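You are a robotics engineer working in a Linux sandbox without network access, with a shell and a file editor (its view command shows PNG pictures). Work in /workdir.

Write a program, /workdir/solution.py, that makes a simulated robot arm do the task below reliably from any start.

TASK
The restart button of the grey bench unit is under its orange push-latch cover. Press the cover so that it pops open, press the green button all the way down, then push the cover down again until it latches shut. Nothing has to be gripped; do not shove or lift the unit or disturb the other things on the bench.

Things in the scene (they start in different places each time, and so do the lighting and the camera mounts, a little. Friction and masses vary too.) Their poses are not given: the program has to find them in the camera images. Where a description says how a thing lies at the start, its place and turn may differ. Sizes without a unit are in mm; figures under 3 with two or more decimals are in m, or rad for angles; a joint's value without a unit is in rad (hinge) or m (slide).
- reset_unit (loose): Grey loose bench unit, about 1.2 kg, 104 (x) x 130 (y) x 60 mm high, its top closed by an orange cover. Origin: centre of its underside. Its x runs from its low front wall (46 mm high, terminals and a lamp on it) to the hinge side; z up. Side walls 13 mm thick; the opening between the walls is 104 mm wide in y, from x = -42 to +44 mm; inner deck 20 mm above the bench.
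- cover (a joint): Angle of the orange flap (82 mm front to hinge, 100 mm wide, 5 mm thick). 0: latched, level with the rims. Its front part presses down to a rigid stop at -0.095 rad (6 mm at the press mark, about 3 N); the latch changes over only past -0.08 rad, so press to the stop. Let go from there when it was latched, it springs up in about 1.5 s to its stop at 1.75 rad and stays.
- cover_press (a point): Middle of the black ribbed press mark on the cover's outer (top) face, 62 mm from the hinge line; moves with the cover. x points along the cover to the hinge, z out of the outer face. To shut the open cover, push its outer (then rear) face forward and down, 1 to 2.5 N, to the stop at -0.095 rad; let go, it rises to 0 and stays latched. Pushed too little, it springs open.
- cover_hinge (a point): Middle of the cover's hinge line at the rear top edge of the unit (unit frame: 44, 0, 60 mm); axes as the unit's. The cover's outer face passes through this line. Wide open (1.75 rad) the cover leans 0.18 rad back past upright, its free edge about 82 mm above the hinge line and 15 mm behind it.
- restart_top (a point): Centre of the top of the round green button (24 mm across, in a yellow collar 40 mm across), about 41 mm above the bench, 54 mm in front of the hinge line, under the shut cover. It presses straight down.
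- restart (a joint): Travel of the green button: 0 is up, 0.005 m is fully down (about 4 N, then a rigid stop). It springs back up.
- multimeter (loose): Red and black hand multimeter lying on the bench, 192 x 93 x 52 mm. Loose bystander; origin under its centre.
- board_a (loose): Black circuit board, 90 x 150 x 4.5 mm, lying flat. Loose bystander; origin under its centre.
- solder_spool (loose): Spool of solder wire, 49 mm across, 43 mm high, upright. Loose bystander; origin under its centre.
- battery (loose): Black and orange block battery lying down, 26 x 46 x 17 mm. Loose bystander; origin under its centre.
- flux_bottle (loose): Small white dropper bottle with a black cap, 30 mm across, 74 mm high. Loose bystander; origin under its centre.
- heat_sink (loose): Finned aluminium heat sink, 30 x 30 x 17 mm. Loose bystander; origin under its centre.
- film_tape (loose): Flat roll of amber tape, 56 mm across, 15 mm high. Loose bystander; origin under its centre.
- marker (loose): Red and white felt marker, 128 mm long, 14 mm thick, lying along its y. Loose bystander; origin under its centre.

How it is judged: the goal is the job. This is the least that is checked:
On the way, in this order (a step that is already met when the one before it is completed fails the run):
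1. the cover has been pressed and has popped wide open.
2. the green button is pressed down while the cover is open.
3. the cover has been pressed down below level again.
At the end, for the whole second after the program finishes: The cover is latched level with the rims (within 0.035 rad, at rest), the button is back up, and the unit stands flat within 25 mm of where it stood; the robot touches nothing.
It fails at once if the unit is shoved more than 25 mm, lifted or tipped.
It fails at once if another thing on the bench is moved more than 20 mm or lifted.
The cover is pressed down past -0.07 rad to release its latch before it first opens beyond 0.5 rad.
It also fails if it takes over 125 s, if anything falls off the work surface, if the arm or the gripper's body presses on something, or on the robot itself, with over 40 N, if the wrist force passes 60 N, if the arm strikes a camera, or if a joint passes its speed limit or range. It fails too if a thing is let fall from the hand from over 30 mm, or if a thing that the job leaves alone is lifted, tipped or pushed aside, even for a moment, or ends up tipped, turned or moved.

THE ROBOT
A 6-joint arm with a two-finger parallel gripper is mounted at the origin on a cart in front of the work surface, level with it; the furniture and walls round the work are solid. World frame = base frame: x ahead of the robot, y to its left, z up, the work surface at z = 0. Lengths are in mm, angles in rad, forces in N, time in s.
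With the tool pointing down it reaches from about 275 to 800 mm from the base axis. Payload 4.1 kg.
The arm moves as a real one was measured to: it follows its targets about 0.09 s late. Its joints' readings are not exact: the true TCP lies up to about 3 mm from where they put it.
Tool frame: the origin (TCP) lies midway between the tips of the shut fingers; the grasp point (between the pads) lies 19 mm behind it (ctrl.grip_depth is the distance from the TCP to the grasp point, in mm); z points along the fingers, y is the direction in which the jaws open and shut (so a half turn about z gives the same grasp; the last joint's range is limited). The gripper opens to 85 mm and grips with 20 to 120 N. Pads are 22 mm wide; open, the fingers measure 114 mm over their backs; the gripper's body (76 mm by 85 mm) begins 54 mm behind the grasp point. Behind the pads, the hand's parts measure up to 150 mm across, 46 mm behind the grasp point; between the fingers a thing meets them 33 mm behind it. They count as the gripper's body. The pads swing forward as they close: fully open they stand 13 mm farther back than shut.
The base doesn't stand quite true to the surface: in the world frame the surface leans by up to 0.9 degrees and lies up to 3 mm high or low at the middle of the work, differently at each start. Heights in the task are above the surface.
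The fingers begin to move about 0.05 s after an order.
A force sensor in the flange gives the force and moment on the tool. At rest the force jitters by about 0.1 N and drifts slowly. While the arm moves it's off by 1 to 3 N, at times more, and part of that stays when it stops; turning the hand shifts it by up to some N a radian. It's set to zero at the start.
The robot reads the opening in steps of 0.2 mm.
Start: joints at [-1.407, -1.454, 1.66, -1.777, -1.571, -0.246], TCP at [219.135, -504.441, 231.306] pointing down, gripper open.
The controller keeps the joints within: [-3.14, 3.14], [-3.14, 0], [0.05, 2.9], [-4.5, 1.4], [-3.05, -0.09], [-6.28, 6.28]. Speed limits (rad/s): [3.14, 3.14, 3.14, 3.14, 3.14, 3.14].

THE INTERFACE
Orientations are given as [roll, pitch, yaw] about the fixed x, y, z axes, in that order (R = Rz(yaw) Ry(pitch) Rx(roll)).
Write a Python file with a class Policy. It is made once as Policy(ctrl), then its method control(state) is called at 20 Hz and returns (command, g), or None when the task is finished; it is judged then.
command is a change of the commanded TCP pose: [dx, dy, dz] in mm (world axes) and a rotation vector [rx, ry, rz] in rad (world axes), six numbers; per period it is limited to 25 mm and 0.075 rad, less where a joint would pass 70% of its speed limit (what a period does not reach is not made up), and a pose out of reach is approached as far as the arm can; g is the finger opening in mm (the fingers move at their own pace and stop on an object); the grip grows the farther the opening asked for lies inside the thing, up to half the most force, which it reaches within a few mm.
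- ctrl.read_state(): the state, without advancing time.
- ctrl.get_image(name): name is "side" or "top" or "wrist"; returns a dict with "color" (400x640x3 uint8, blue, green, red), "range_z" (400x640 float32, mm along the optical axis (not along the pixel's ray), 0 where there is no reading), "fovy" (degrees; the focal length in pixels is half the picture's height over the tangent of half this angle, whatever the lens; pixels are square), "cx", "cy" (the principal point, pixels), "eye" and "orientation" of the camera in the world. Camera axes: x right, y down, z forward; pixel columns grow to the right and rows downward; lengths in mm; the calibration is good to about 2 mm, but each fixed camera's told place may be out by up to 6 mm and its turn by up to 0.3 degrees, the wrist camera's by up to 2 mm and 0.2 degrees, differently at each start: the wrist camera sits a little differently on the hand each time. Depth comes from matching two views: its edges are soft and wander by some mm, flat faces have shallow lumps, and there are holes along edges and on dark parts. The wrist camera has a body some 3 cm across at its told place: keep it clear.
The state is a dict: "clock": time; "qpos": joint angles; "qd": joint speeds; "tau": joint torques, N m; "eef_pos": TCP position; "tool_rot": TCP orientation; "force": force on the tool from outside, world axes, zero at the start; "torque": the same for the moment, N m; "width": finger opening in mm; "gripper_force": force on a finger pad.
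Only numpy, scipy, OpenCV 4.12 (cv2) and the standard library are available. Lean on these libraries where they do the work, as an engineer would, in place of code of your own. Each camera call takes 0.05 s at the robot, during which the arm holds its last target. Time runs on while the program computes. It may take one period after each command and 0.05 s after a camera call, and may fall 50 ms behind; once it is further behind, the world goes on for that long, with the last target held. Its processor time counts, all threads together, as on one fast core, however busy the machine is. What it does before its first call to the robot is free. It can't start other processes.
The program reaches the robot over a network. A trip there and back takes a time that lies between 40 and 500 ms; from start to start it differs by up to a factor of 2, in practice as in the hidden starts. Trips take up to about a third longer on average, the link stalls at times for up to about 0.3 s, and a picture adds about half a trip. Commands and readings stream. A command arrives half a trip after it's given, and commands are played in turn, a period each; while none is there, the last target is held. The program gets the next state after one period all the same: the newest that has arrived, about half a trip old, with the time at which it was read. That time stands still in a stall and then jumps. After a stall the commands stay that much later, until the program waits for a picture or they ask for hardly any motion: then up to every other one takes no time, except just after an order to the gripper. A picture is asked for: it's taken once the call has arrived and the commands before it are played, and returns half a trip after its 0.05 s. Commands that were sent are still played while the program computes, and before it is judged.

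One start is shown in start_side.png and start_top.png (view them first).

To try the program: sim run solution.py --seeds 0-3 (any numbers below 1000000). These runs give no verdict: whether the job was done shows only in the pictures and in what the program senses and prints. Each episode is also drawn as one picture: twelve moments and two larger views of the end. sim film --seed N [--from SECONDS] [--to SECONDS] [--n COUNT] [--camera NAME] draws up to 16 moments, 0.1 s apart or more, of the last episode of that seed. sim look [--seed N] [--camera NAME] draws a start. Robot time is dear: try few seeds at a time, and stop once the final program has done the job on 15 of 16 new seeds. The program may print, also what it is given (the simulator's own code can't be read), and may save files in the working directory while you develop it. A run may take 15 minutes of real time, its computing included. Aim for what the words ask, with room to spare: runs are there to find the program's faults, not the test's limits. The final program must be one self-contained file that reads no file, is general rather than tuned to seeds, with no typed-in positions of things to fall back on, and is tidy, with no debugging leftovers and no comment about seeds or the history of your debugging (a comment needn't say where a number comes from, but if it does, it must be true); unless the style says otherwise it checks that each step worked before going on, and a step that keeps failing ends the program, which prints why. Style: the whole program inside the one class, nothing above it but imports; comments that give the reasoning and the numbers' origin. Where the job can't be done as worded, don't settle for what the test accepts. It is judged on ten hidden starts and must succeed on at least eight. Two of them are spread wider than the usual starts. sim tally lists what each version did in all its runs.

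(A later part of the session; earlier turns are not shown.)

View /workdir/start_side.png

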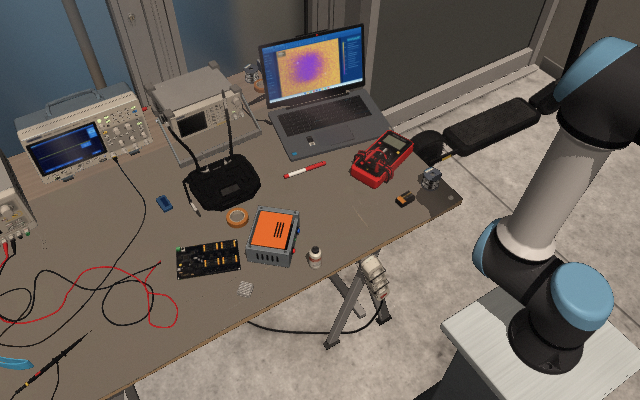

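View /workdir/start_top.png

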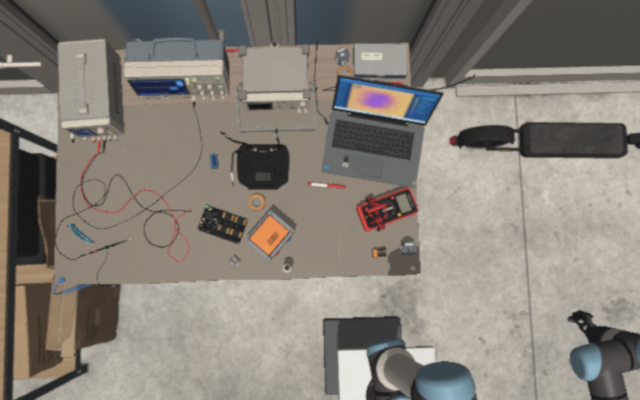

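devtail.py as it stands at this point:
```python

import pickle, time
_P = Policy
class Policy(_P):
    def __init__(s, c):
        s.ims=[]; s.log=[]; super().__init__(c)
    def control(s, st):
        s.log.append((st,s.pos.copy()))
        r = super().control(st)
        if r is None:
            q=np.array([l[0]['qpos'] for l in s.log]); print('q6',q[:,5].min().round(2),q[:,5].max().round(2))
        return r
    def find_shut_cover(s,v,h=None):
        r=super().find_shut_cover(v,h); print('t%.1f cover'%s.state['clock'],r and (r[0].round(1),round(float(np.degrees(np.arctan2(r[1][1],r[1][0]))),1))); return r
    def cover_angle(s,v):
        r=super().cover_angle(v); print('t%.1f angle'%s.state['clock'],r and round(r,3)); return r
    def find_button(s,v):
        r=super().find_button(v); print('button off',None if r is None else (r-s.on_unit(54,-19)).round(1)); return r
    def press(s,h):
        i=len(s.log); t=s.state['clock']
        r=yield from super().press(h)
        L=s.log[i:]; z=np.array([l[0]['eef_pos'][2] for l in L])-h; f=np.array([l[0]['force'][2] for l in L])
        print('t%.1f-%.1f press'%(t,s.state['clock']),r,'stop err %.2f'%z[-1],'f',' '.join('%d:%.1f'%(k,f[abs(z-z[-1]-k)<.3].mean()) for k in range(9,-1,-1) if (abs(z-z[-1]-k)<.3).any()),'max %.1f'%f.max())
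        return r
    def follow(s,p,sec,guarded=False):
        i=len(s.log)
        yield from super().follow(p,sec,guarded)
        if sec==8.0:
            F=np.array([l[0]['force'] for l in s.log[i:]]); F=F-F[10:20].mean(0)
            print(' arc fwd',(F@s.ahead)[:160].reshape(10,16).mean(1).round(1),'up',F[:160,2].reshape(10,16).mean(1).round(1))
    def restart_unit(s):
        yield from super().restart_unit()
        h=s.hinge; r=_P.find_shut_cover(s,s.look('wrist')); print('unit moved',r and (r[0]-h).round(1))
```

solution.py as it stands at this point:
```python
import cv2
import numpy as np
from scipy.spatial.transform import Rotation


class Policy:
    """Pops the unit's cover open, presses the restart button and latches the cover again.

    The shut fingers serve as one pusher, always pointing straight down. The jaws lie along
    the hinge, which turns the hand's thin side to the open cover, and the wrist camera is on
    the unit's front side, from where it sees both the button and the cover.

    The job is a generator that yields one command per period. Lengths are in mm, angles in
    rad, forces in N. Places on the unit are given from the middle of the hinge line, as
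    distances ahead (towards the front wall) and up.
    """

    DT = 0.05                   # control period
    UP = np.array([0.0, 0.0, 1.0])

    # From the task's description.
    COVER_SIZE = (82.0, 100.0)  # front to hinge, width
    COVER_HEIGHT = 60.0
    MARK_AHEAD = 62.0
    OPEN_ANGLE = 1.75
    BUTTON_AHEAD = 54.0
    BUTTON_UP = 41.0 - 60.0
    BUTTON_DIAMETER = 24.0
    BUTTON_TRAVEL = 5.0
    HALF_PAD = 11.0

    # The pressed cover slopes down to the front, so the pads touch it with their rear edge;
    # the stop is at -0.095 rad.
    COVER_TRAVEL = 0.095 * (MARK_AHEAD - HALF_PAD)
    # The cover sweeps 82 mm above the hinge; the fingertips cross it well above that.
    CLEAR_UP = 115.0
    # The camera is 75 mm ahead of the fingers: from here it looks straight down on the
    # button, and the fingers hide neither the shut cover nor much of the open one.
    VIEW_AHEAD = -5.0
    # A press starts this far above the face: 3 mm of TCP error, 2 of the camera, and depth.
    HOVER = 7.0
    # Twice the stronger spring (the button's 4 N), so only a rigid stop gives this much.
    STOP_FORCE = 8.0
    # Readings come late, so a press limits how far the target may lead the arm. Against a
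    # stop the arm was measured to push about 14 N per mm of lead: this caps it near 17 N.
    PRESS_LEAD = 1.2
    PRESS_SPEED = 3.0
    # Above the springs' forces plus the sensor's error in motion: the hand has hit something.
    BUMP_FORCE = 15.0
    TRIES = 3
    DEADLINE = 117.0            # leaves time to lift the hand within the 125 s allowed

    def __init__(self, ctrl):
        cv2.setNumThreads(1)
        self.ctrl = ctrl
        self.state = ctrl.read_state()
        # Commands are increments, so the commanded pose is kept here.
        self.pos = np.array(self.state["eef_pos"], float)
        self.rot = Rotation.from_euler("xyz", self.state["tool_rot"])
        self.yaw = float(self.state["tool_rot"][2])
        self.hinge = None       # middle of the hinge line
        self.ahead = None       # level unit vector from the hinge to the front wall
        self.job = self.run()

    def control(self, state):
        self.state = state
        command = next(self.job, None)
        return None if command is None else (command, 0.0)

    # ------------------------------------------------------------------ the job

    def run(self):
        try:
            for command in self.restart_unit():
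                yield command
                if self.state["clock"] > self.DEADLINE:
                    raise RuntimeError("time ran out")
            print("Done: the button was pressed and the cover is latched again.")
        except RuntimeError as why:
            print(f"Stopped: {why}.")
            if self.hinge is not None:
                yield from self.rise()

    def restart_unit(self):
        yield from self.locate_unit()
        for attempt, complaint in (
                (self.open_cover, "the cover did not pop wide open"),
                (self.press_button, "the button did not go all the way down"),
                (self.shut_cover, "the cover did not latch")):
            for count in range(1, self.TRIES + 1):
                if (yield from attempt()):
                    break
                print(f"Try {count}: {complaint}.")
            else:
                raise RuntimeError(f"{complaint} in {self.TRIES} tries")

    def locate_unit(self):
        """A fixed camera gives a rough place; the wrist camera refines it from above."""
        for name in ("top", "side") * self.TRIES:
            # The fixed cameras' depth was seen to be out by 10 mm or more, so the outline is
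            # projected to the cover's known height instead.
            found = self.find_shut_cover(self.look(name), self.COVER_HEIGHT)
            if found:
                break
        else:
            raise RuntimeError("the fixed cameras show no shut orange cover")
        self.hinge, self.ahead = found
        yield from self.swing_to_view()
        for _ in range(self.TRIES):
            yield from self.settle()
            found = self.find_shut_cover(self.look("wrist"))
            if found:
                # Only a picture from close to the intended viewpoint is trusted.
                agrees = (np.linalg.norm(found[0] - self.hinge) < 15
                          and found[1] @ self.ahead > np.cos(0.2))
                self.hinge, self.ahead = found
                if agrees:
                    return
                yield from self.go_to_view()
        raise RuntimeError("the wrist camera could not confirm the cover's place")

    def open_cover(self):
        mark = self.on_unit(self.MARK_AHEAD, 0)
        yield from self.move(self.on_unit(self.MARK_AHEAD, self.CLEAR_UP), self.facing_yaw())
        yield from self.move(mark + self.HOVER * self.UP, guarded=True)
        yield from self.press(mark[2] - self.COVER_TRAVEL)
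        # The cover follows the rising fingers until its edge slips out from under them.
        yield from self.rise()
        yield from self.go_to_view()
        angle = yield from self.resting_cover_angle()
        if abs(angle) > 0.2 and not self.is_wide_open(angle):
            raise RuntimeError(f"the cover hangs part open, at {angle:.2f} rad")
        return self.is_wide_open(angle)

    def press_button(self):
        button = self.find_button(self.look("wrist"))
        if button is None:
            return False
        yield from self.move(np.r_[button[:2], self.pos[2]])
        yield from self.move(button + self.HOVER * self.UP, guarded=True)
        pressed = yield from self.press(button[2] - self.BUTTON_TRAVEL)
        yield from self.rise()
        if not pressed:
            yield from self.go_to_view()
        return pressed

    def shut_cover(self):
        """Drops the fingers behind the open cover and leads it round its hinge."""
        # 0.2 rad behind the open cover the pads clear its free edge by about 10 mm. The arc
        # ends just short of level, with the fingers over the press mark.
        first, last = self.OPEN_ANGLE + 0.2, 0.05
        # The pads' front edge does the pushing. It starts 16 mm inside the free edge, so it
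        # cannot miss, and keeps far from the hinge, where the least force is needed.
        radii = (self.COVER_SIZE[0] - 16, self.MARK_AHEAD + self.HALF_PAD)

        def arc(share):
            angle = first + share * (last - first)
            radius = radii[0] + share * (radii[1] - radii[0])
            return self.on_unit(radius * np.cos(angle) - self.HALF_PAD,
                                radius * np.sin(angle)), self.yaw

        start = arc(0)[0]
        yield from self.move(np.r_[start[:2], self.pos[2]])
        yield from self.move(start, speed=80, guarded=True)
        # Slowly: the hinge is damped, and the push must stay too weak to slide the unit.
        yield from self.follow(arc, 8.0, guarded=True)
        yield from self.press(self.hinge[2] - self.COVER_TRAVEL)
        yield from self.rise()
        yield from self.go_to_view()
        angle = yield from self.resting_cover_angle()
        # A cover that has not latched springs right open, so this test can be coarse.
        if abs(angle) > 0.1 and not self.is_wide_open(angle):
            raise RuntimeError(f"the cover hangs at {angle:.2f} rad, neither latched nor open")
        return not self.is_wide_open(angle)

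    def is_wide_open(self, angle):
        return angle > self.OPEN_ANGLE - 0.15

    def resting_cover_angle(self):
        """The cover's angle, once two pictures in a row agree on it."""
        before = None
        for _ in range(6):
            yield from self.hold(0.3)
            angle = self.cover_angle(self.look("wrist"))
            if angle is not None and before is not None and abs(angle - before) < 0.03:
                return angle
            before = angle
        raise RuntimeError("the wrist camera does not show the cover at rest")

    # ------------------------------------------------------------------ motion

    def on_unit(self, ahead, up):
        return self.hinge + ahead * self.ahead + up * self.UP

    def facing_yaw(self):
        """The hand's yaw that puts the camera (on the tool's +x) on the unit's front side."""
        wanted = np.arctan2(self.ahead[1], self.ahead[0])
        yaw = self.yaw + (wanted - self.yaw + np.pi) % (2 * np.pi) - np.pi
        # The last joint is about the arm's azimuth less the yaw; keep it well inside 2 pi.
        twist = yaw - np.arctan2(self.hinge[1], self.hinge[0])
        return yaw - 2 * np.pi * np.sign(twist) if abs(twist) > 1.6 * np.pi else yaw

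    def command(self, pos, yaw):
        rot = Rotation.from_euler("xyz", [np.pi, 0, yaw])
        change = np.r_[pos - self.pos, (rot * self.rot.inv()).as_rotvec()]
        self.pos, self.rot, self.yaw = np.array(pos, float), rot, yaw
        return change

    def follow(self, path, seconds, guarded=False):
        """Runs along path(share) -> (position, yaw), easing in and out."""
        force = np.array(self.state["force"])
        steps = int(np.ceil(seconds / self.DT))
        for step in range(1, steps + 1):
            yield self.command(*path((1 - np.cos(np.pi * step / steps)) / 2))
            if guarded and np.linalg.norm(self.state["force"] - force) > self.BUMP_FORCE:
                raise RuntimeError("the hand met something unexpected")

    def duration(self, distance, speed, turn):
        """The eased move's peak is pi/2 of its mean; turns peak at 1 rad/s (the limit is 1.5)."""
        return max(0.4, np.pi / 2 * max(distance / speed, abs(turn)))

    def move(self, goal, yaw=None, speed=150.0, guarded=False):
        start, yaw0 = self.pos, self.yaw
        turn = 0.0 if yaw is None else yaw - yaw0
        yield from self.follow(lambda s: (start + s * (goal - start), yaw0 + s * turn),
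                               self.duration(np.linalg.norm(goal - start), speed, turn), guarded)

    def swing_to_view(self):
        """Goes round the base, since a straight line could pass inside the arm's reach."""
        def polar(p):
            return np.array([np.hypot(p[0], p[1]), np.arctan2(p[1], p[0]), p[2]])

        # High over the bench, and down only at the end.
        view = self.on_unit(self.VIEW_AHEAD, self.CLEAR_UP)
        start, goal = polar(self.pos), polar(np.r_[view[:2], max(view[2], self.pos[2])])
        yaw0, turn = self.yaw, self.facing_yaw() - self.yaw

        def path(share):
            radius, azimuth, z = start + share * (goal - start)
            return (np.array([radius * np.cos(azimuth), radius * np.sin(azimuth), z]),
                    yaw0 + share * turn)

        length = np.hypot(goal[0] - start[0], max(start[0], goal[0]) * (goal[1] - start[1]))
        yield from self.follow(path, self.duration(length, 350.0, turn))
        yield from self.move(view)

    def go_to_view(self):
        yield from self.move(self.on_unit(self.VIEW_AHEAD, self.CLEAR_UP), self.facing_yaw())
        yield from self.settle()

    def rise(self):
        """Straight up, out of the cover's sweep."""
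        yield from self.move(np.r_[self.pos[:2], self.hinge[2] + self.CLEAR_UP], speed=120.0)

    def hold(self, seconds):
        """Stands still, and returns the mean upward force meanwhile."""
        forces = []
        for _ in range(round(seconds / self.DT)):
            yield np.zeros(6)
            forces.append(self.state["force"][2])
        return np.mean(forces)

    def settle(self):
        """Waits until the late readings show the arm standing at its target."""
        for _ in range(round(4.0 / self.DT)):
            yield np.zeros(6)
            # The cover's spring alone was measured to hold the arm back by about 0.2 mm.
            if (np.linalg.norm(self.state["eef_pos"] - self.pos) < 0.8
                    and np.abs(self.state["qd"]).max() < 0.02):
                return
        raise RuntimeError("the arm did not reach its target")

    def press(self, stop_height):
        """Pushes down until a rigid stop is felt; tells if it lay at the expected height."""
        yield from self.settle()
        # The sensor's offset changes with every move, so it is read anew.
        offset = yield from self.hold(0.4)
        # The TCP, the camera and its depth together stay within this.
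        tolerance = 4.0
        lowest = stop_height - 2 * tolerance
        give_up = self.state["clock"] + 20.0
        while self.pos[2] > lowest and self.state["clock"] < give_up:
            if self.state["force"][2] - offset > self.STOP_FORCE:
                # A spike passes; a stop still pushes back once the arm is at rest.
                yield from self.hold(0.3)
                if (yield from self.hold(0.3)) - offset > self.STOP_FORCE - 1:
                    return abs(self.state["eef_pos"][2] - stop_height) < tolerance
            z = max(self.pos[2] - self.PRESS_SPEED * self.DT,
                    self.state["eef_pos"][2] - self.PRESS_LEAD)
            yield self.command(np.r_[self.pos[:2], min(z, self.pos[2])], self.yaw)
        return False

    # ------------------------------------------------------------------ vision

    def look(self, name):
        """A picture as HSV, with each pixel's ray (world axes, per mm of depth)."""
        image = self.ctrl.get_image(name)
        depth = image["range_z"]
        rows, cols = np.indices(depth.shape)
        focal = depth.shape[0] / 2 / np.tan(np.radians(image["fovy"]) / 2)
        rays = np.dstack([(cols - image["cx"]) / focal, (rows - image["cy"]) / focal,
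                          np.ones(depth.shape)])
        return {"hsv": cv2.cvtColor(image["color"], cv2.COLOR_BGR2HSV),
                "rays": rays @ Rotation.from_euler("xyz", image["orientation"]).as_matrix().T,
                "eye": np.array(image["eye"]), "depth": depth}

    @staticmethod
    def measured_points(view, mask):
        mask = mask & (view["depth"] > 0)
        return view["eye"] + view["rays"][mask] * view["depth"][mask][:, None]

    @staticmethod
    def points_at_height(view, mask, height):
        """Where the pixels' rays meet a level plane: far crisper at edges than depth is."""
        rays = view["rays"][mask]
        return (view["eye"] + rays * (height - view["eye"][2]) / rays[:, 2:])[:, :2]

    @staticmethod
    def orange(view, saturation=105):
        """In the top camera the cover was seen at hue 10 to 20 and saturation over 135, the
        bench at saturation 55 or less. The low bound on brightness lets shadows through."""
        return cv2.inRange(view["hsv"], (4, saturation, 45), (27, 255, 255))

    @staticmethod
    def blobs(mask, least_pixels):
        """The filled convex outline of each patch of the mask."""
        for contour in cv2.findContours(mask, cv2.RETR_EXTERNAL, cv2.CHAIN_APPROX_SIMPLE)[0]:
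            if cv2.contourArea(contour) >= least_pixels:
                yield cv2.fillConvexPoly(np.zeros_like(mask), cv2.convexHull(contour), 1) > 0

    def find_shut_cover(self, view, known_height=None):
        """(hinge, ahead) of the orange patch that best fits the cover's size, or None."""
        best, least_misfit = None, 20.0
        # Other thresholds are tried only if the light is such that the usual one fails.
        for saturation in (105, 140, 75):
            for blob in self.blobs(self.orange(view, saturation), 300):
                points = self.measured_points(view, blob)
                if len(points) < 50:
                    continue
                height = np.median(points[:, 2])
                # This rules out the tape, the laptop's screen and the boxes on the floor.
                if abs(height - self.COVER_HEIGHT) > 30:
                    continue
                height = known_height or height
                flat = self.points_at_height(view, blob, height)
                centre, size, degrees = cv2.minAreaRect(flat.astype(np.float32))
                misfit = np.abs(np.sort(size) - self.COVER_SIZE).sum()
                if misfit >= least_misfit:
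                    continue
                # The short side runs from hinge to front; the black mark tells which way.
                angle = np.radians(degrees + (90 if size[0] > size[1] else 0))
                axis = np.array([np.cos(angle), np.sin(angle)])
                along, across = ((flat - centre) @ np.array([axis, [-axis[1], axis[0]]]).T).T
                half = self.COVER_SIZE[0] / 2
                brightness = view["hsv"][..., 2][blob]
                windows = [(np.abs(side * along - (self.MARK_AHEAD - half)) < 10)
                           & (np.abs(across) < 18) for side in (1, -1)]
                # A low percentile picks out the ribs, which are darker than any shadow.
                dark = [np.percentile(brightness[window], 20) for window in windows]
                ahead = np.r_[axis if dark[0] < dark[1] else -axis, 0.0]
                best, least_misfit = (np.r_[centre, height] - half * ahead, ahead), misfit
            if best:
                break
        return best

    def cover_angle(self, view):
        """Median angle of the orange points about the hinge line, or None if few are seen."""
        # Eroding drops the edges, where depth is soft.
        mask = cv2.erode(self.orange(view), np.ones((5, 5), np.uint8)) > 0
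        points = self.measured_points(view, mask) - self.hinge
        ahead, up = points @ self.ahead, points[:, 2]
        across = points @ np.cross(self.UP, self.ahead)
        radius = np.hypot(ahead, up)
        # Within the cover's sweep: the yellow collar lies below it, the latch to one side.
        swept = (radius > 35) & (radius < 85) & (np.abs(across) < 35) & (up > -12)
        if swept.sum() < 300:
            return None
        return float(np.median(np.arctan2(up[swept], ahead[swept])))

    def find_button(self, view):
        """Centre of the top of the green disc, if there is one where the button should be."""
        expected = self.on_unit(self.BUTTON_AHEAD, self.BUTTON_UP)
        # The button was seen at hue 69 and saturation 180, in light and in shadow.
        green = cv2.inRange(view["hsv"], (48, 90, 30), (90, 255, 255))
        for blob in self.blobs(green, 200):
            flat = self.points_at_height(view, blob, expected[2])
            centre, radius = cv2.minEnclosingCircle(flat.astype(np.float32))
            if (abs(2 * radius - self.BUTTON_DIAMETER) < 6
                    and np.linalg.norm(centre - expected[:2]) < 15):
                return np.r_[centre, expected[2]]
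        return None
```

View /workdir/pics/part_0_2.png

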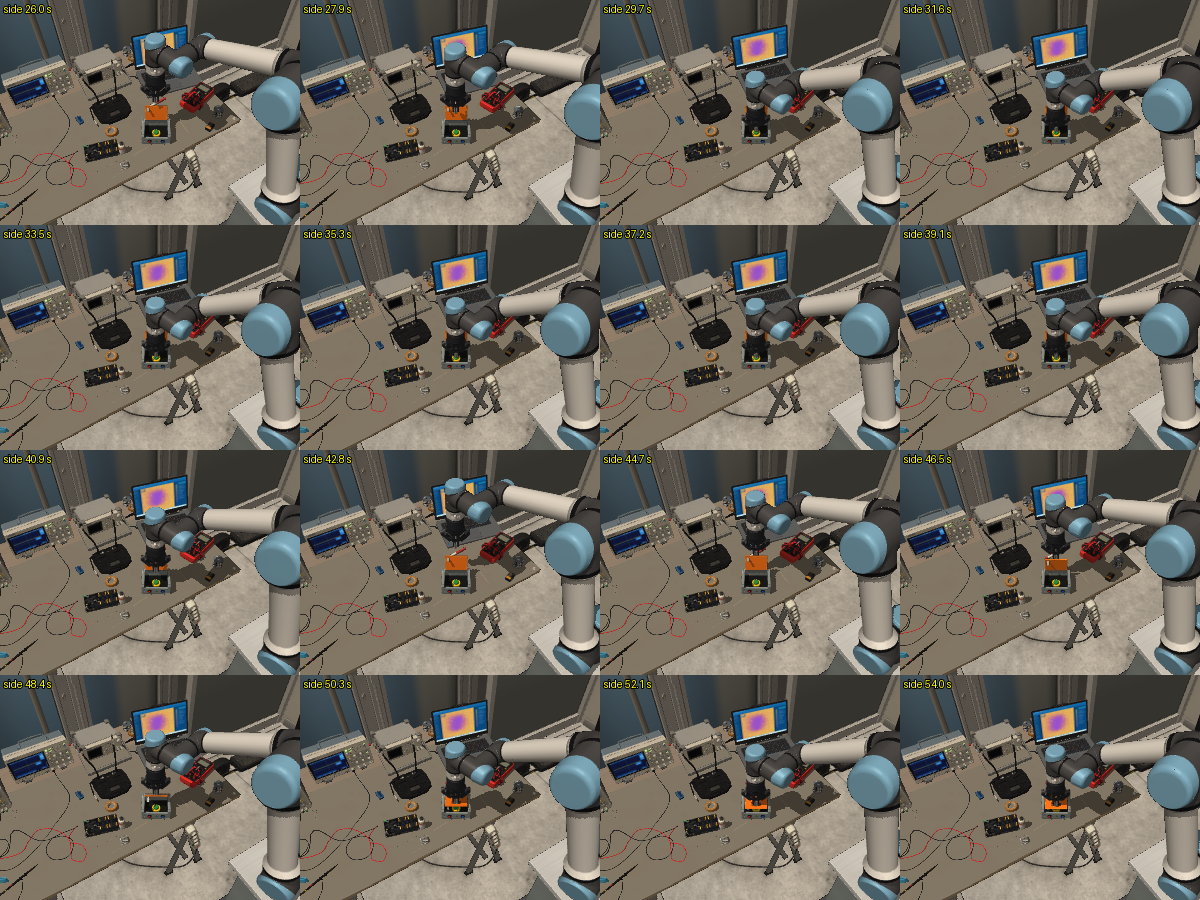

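```bash
cd /workdir; python3 - <<'E'
s=open('solution.py').read()
def rep(a,b):
    global s
    assert s.count(a)==1,a
    s=s.replace(a,b)
rep('''    OPEN_ANGLE = 1.75
''','''    COVER_TRAVEL = 6.0          # at the mark, down to the rigid stop
    OPEN_ANGLE = 1.75
''')
rep('''    # The pressed cover slopes down to the front, so the pads touch it with their rear edge;
    # the stop is at -0.095 rad.
    COVER_TRAVEL = 0.095 * (MARK_AHEAD - HALF_PAD)
''','')
rep('''    # A press starts this far above the face: 3 mm of TCP error, 2 of the camera, and depth.
    HOVER = 7.0
''','''    # How far out a height may be. By sight: 3 mm for the TCP, 2 for the camera, 2 for its
    # depth. Once the cover's stop has been felt, little but the bench's lean is left.
    SIGHT_MARGIN = 7.0
    TOUCH_MARGIN = 1.5
''')
rep('''        self.job = self.run()
''','''        self.height_error = 0.0  # a height as the fingers feel it, less as the camera sees it
        self.job = self.run()
''')
rep('''        self.hinge = None       # middle''','''        self.hinge = None        # middle''')
rep('''        self.ahead = None       # level''','''        self.ahead = None        # level''')
rep('''            # The fixed cameras' depth was seen to be out by 10 mm or more, so the outline is
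            # projected to the cover's known height instead.
''','''            # Depth is coarse from that far, so the outline is projected to the cover's known
            # height instead.
''')
rep('''        yield from self.move(mark + self.HOVER * self.UP, guarded=True)
        yield from self.press(mark[2] - self.COVER_TRAVEL)
''','''        yield from self.move(mark + self.SIGHT_MARGIN * self.UP, guarded=True)
        miss = yield from self.press(mark[2] - self.COVER_TRAVEL, self.SIGHT_MARGIN)
        if miss is not None:
            self.height_error = miss
''')
rep('''        yield from self.move(np.r_[button[:2], self.pos[2]])
        yield from self.move(button + self.HOVER * self.UP, guarded=True)
        pressed = yield from self.press(button[2] - self.BUTTON_TRAVEL)
''','''        button[2] += self.height_error
        yield from self.move(np.r_[button[:2], self.pos[2]])
        yield from self.move(button + 2 * self.TOUCH_MARGIN * self.UP, guarded=True)
        miss = yield from self.press(button[2] - self.BUTTON_TRAVEL, self.TOUCH_MARGIN)
        # A stop at any other height is not the end of the button's travel.
        pressed = miss is not None and abs(miss) < self.TOUCH_MARGIN
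''')
rep('''radius * np.sin(angle)), self.yaw''','''radius * np.sin(angle) + self.height_error), self.yaw''')
rep('''        yield from self.press(self.hinge[2] - self.COVER_TRAVEL)
''','''        yield from self.press(self.hinge[2] + self.height_error - self.COVER_TRAVEL,
                              self.TOUCH_MARGIN)
''')
rep('''            # The cover's spring alone was measured to hold the arm back by about 0.2 mm.
''','''            # The allowance covers the cover's spring holding the arm back a little.
''')
rep('allowance covers the','allowance is for the')
rep('''    def press(self, stop_height):
        """Pushes down until a rigid stop is felt; tells if it lay at the expected height."""
''','''    def press(self, stop_height, margin):
        """Pushes down to a rigid stop. Returns how far above stop_height it was felt, or None
        if there was none within the margin below that."""
''')
rep('''        # The TCP, the camera and its depth together stay within this.
        tolerance = 4.0
        lowest = stop_height - 2 * tolerance
''','''        # The target has to go past the stop to build up force against it.
        lowest = stop_height - margin - 2 * self.PRESS_LEAD
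''')
rep('''return abs(self.state["eef_pos"][2] - stop_height) < tolerance''','''return self.state["eef_pos"][2] - stop_height''')
rep('''min(z, self.pos[2])], self.yaw)
        return False''','''min(z, self.pos[2])], self.yaw)
        return None''')
open('solution.py','w').write(s)
E
sed -i 's/def press(s,h)/def press(s,h,m)/; s/super().press(h)/super().press(h,m)/' devtail.py
cat solution.py devtail.py > dev.py; sim run dev.py --seeds 3,6,7,12 || sim run dev.py --seeds 3-6
cat solution.py devtail.py > fault.py; cat >> fault.py <<'E'
_Q=Policy
class Policy(_Q):
    n=0
    def look(s,name):
        return super().look('side' if name=='top' else name)
    def press(s,h,m):
        s.n+=1
        if s.n in (1,3,5):
            yield from s.settle(); print('skipped press',s.n); return None
        return (yield from super().press(h,m))
E
sim run fault.py --seeds 8
```

```text
seed 3: ran (61.77 s, 0.12 s of it while the program computed)
  peaks (forces smoothed over 0.04 s; joint_speed as a share of its limit): {'wrist_N': 17.67, 'joint_speed': 0.2}
  printed:
    t0.0 cover (array([499.8, 256. ,  60. ]), -57.3)
    t6.2 cover (array([501.7, 265.1,  58.1]), -58.3)
    t8.8-18.9 press -0.4082196348114735 stop err -0.41 f 9:-1.0 8:-1.0 7:-0.9 6:0.7 5:0.9 4:1.2 3:1.8 2:1.7 1:2.6 0:11.2 max 12.3
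    t22.4 angle 1.702
    t23.5 angle 1.703
    button off [-0.6  1.4  0. ]
    t27.2-34.0 press 0.1950738573420665 stop err 0.20 f 9:-0.9 8:-0.7 7:-0.6 6:-0.3 5:1.1 4:1.7 3:2.1 2:2.6 1:3.2 0:11.4 max 16.0
     arc fwd [-0.1 -0.4 -0.9 -1.4 -1.8 -2.1 -2.3 -2.5 -2.3 -2.2] up [-0.   0.1 -0.1 -1.1 -1.1 -0.7 -0.2  0.3  0.8  0.9]
    t45.9-54.2 press -0.04136242484735675 stop err -0.04 f 9:0.7 8:0.7 7:1.1 6:1.7 5:1.7 4:1.7 3:1.5 2:1.4 1:2.3 0:10.8 max 12.6
    t57.5 angle 0.002
    t58.5 angle 0.003
    unit moved [ 0.1 -0.1  0. ]
    Done: the button was pressed and the cover is latched again.
    q6 -0.25 1.33
seed 6: ran (63.88 s, 0.08 s of it while the program computed)
  peaks (forces smoothed over 0.04 s; joint_speed as a share of its limit): {'wrist_N': 20.53, 'joint_speed': 0.2}
  printed:
    t0.0 cover (array([467.4, 218.3,  60. ]), -14.1)
    t6.0 cover (array([465.6, 222.9,  65.6]), -14.1)
    t8.8-20.1 press -1.5634841537252697 stop err -1.56 f 9:0.2 8:0.2 7:0.6 6:2.4 5:2.3 4:2.4 3:2.1 2:2.2 1:3.8 0:12.6 max 14.5
    t23.6 angle 1.683
    t24.8 angle 1.683
    button off [-1.5  0.3  0. ]
    t28.6-35.8 press 0.283257568813049 stop err 0.28 f 9:-0.0 8:0.3 7:0.5 6:0.6 5:1.5 4:2.2 3:2.8 2:4.0 1:4.4 0:12.9 max 18.1
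     arc fwd [ 0.5  0.1  0.1 -0.4 -0.6 -1.  -1.  -1.3 -1.4 -0.9] up [-0.1 -0.6 -0.6 -1.3 -1.2 -1.1 -0.2  0.2  0.6  0.7]
    t47.6-55.9 press -0.08265518860300602 stop err -0.08 f 9:1.7 8:1.4 7:1.4 6:1.5 5:1.8 4:1.9 3:2.0 2:2.5 1:4.9 0:13.6 max 15.1
    t59.4 angle -0.003
    t60.5 angle -0.002
    unit moved [ 0.1  0.1 -0. ]
    Done: the button was pressed and the cover is latched again.
    q6 -0.25 0.46
seed 7: ran (62.18 s)
  peaks (forces smoothed over 0.04 s; joint_speed as a share of its limit): {'wrist_N': 16.02, 'joint_speed': 0.19}
  printed:
    t0.0 cover (array([470.4, 428.9,  60. ]), -74.6)
    t7.4 cover (array([468.8, 432.2,  62.4]), -74.7)
    t10.1-19.4 press 0.9412923931376866 stop err 0.94 f 9:0.6 8:0.4 7:0.2 6:1.5 5:1.7 4:2.0 3:1.9 2:2.0 1:2.6 0:10.3 max 12.0
    t22.6 angle 1.689
    t23.7 angle 1.687
    button off [-0.3  1.6  0. ]
    t27.2-34.2 press 0.20317336031784805 stop err 0.20 f 8:0.6 7:0.3 6:0.3 5:1.6 4:1.8 3:2.6 2:3.3 1:3.8 0:12.0 max 15.0
     arc fwd [-0.  -0.2 -0.3 -0.6 -1.3 -1.4 -1.9 -1.9 -1.6 -1.5] up [ 0.2 -0.   0.1 -1.1 -1.  -0.6  0.   0.4  0.9  1.1]
    t45.9-54.6 press 0.04038311427832042 stop err 0.04 f 9:0.7 8:0.6 7:1.2 6:1.4 5:2.1 4:2.5 3:2.8 2:2.6 1:2.8 0:10.3 max 11.9
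    t58.0 angle -0.003
    t59.1 angle -0.004
    unit moved [-0.1  0.3 -0.1]
    Done: the button was pressed and the cover is latched again.
    q6 -0.25 1.89
seed 12: ran (56.53 s)
  peaks (forces smoothed over 0.04 s; joint_speed as a share of its limit): {'wrist_N': 17.76, 'joint_speed': 0.19}
  printed:
    t0.0 cover (array([530.3, 230.2,  60. ]), -43.9)
    t5.8 cover (array([531.4, 228.1,  61.6]), -44.9)
    t8.4-16.5 press 1.0442745494218357 stop err 1.04 f 9:0.2 8:0.6 7:0.5 6:1.8 5:2.1 4:2.5 3:2.8 2:2.7 1:3.0 0:13.0 max 14.1
    t19.8 angle 1.716
    t20.8 angle 1.717
    button off [-0.7  0.8  0. ]
    t24.1-30.4 press 0.3206407734713608 stop err 0.32 f 8:0.7 7:1.0 6:1.2 5:2.4 4:2.4 3:2.8 2:3.8 1:4.4 0:13.4 max 16.5
     arc fwd [-0.  -0.2 -1.2 -1.1 -1.7 -2.1 -2.2 -2.4 -2.5 -2.6] up [-0.  -0.2 -0.7 -1.  -1.3 -0.3 -0.   0.3  0.8  1.1]
    t42.3-49.4 press 0.02698326296413711 stop err 0.03 f 9:2.1 8:1.6 7:1.5 6:1.5 5:1.8 4:2.3 3:2.3 2:2.4 1:3.0 0:13.5 max 14.5
    t52.6 angle 0.004
    t53.7 angle 0.004
    unit moved [ 0.  0. -0.]
    Done: the button was pressed and the cover is latched again.
    q6 -0.25 1.01
seed 3 drawn, picture: /workdir/pics/film_10_3.png
seed 6 drawn, picture: /workdir/pics/film_10_6.png
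seed 7 drawn, picture: /workdir/pics/film_10_7.png
seed 12 drawn, picture: /workdir/pics/film_10_12.png
4 run
seed 8: ran (95.66 s)
  peaks (forces smoothed over 0.04 s; joint_speed as a share of its limit): {'wrist_N': 18.1, 'joint_speed': 0.19}
  printed:
    t0.0 cover (array([456.4, 384.7,  60. ]), -32.0)
    t7.2 cover (array([457.1, 395.7,  61.3]), -31.5)
    skipped press 1
    t14.1 angle 0.0
    t15.2 angle -0.001
    Try 1: the cover did not pop wide open.
    t18.1-28.6 press 0.1475012390957673 stop err 0.15 f 9:0.1 8:0.1 7:0.4 6:1.6 5:2.1 4:2.3 3:2.4 2:2.5 1:3.2 0:10.7 max 12.1
    t32.1 angle 1.694
    t33.3 angle 1.694
    button off [-1.4  0.5  0. ]
    skipped press 3
    Try 1: the button did not go all the way down.
    button off [-1.4  0.5  0. ]
    t44.2-51.7 press 0.085306174150233 stop err 0.09 f 8:0.6 7:0.3 6:0.2 5:1.5 4:2.0 3:2.4 2:3.0 1:3.4 0:12.1 max 15.8
     arc fwd [ 0.1  0.   0.1 -0.7 -0.9 -1.4 -1.6 -1.9 -1.5 -1.3] up [-0.  -0.2 -0.8 -1.3 -1.3 -0.6 -0.6  0.2  0.5  1.2]
    skipped press 5
    t67.2 angle 1.694
    t68.5 angle 1.693
    Try 1: the cover did not latch.
     arc fwd [-0.1 -0.4 -0.8 -1.4 -1.6 -1.9 -2.3 -2.5 -2.  -1.9] up [-0.1 -0.  -0.4 -1.1 -1.2 -0.7 -0.3  0.2  0.6  0.8]
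    t78.9-87.4 press -0.15274250750145768 stop err -0.15 f 9:1.5 8:1.4 7:1.5 6:2.3 5:2.4 4:2.5 3:2.4 2:2.6 1:3.0 0:11.4 max 13.4
    t90.9 angle -0.0
    t92.1 angle -0.001
    unit moved [-0.3  0.2 -0. ]
    Done: the button was pressed and the cover is latched again.
    q6 -0.25 1.09
seed 8 drawn, picture: /workdir/pics/film_11_8.png
1 run
```

```bash
cd /workdir; sim run solution.py --seeds 1000-1007 | grep -v 'printed:'
```

```text
seed 1000: ran (63.03 s, 0.18 s of it while the program computed)
  peaks (forces smoothed over 0.04 s; joint_speed as a share of its limit): {'wrist_N': 19.13, 'joint_speed': 0.25}
    Done: the button was pressed and the cover is latched again.
seed 1001: ran (59.47 s, 0.07 s of it while the program computed)
  peaks (forces smoothed over 0.04 s; joint_speed as a share of its limit): {'wrist_N': 19.66, 'joint_speed': 0.2}
    Done: the button was pressed and the cover is latched again.
seed 1002: ran (57.43 s)
  peaks (forces smoothed over 0.04 s; joint_speed as a share of its limit): {'wrist_N': 18.84, 'joint_speed': 0.46}
    Done: the button was pressed and the cover is latched again.
seed 1003: ran (58.58 s, 0.06 s of it while the program computed)
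  peaks (forces smoothed over 0.04 s; joint_speed as a share of its limit): {'wrist_N': 18.96, 'joint_speed': 0.2}
    Done: the button was pressed and the cover is latched again.
seed 1004: ran (61.09 s)
  peaks (forces smoothed over 0.04 s; joint_speed as a share of its limit): {'wrist_N': 16.73, 'joint_speed': 0.2}
    Done: the button was pressed and the cover is latched again.
seed 1005: ran (56.74 s)
  peaks (forces smoothed over 0.04 s; joint_speed as a share of its limit): {'wrist_N': 19.05, 'joint_speed': 0.49}
    Done: the button was pressed and the cover is latched again.
seed 1006: ran (58.19 s, 0.07 s of it while the program computed)
  peaks (forces smoothed over 0.04 s; joint_speed as a share of its limit): {'wrist_N': 18.57, 'joint_speed': 0.17}
    Done: the button was pressed and the cover is latched again.
seed 1007: ran (61.88 s, 0.05 s of it while the program computed)
  peaks (forces smoothed over 0.04 s; joint_speed as a share of its limit): {'wrist_N': 21.07, 'joint_speed': 0.37}
    Done: the button was pressed and the cover is latched again.
seed 1000 drawn, picture: /workdir/pics/film_19_1000.png
seed 1001 drawn, picture: /workdir/pics/film_19_1001.png
seed 1002 drawn, picture: /workdir/pics/film_19_1002.png
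seed 1003 drawn, picture: /workdir/pics/film_19_1003.png
seed 1004 drawn, picture: /workdir/pics/film_19_1004.png
seed 1005 drawn, picture: /workdir/pics/film_19_1005.png
seed 1006 drawn, picture: /workdir/pics/film_19_1006.png
seed 1007 drawn, picture: /workdir/pics/film_19_1007.png
8 run
```

```bash
cd /workdir; sim run solution.py --seeds 1008-1015 | grep -v -e 'printed:' -e drawn; sim tally
python3 - <<'E'
import cv2,glob,numpy as np
T=[]
for s in range(1000,1016):
    a=cv2.imread(sorted(glob.glob(f'pics/film_*_{s}.png'))[-1])
    st=cv2.resize(a[60:200,20:230],(270,180)); mid=cv2.resize(a[285:425,20:230],(270,180)); en=cv2.resize(a[675+510:675+650,920:1130] if 0 else a[510:650,920:1130],(270,180)); w=cv2.resize(a[675:1075,:600],(180*3//2,180))
    T.append(np.hstack([st,mid,en,w])[:, :])
cv2.imwrite('m.png',cv2.resize(np.hstack([np.vstack(T[:8]),np.vstack(T[8:])]),None,fx=.9,fy=.9))
E
```

View /workdir/m.png

```text
seed 1008: ran (64.05 s, 0.21 s of it while the program computed)
  peaks (forces smoothed over 0.04 s; joint_speed as a share of its limit): {'wrist_N': 15.76, 'joint_speed': 0.23}
    Done: the button was pressed and the cover is latched again.
seed 1009: ran (62.64 s, 0.23 s of it while the program computed)
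  peaks (forces smoothed over 0.04 s; joint_speed as a share of its limit): {'wrist_N': 16.92, 'joint_speed': 0.18}
    Done: the button was pressed and the cover is latched again.
seed 1010: ran (55.38 s, 0.18 s of it while the program computed)
  peaks (forces smoothed over 0.04 s; joint_speed as a share of its limit): {'wrist_N': 20.63, 'joint_speed': 0.2}
    Done: the button was pressed and the cover is latched again.
seed 1011: ran (62.16 s, 0.09 s of it while the program computed)
  peaks (forces smoothed over 0.04 s; joint_speed as a share of its limit): {'wrist_N': 14.89, 'joint_speed': 0.18}
    Done: the button was pressed and the cover is latched again.
seed 1012: ran (60.58 s, 0.07 s of it while the program computed)
  peaks (forces smoothed over 0.04 s; joint_speed as a share of its limit): {'wrist_N': 18.32, 'joint_speed': 0.19}
    Done: the button was pressed and the cover is latched again.
seed 1013: ran (59.74 s)
  peaks (forces smoothed over 0.04 s; joint_speed as a share of its limit): {'wrist_N': 21.31, 'joint_speed': 0.44}
    Done: the button was pressed and the cover is latched again.
seed 1014: ran (63.63 s)
  peaks (forces smoothed over 0.04 s; joint_speed as a share of its limit): {'wrist_N': 18.09, 'joint_speed': 0.2}
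    Done: the button was pressed and the cover is latched again.
seed 1015: ran (56.95 s, 0.09 s of it while the program computed)
  peaks (forces smoothed over 0.04 s; joint_speed as a share of its limit): {'wrist_N': 15.77, 'joint_speed': 0.19}
    Done: the button was pressed and the cover is latched again.
8 run
version 1, cap.py: 2 runs, on seeds 0-1; peak wrist force 0 N, highest fall 0 mm, largest shift of a thing to be left alone 0 mm
version 2, probe.py: 1 runs, on seeds 0; peak wrist force 7 N, highest fall 0 mm, largest shift of a thing to be left alone 0 mm
version 3, dev.py: 3 runs, on seeds 0-2; peak wrist force 18 N, highest fall 0 mm, largest shift of a thing to be left alone 0 mm
version 4, dev.py: 4 runs, on seeds 3,6-7,12; peak wrist force 20 N, highest fall 0 mm, largest shift of a thing to be left alone 0 mm
version 5, fault.py: 1 runs, on seeds 8; peak wrist force 18 N, highest fall 0 mm, largest shift of a thing to be left alone 0 mm
version 6, solution.py as it stands: 16 runs, on seeds 1000-1015; peak wrist force 21 N, highest fall 0 mm, largest shift of a thing to be left alone 0 mm
```

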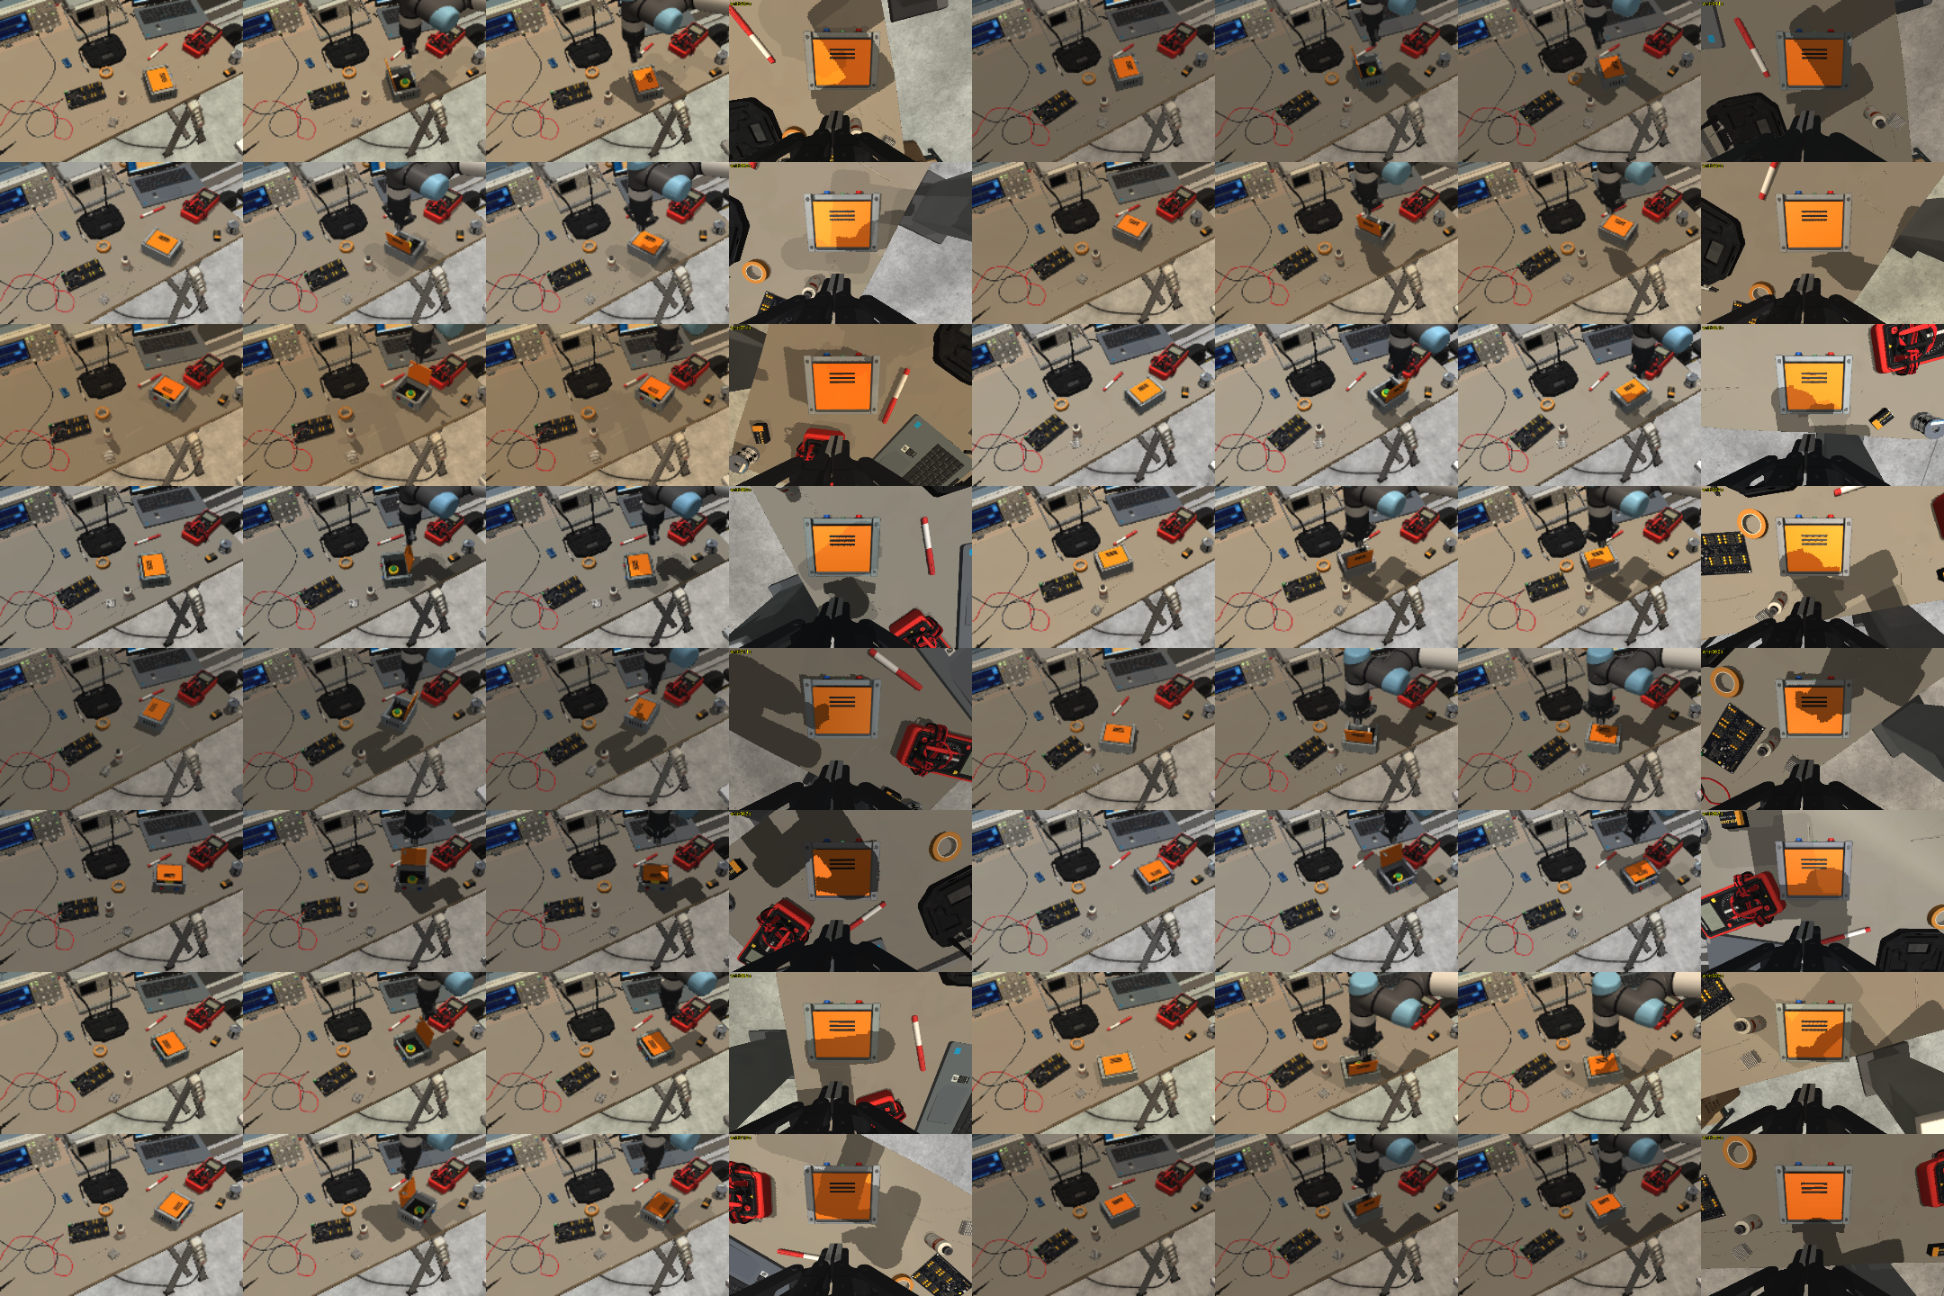

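```bash
cd /workdir; rm -rf cap.py probe.py dev.py devtail.py fault.py m.py pl.py an.py m.png d.png dbg __pycache__; ls; head -8 solution.py; sim tally | tail -1
```

```text
pics
solution.py
start_side.png
start_top.png
import cv2
import numpy as np
from scipy.spatial.transform import Rotation


class Policy:
    """Pops the unit's cover open, presses the restart button and latches the cover again.

version 6, solution.py as it stands: 16 runs, on seeds 1000-1015; peak wrist force 21 N, highest fall 0 mm, largest shift of a thing to be left alone 0 mm
```

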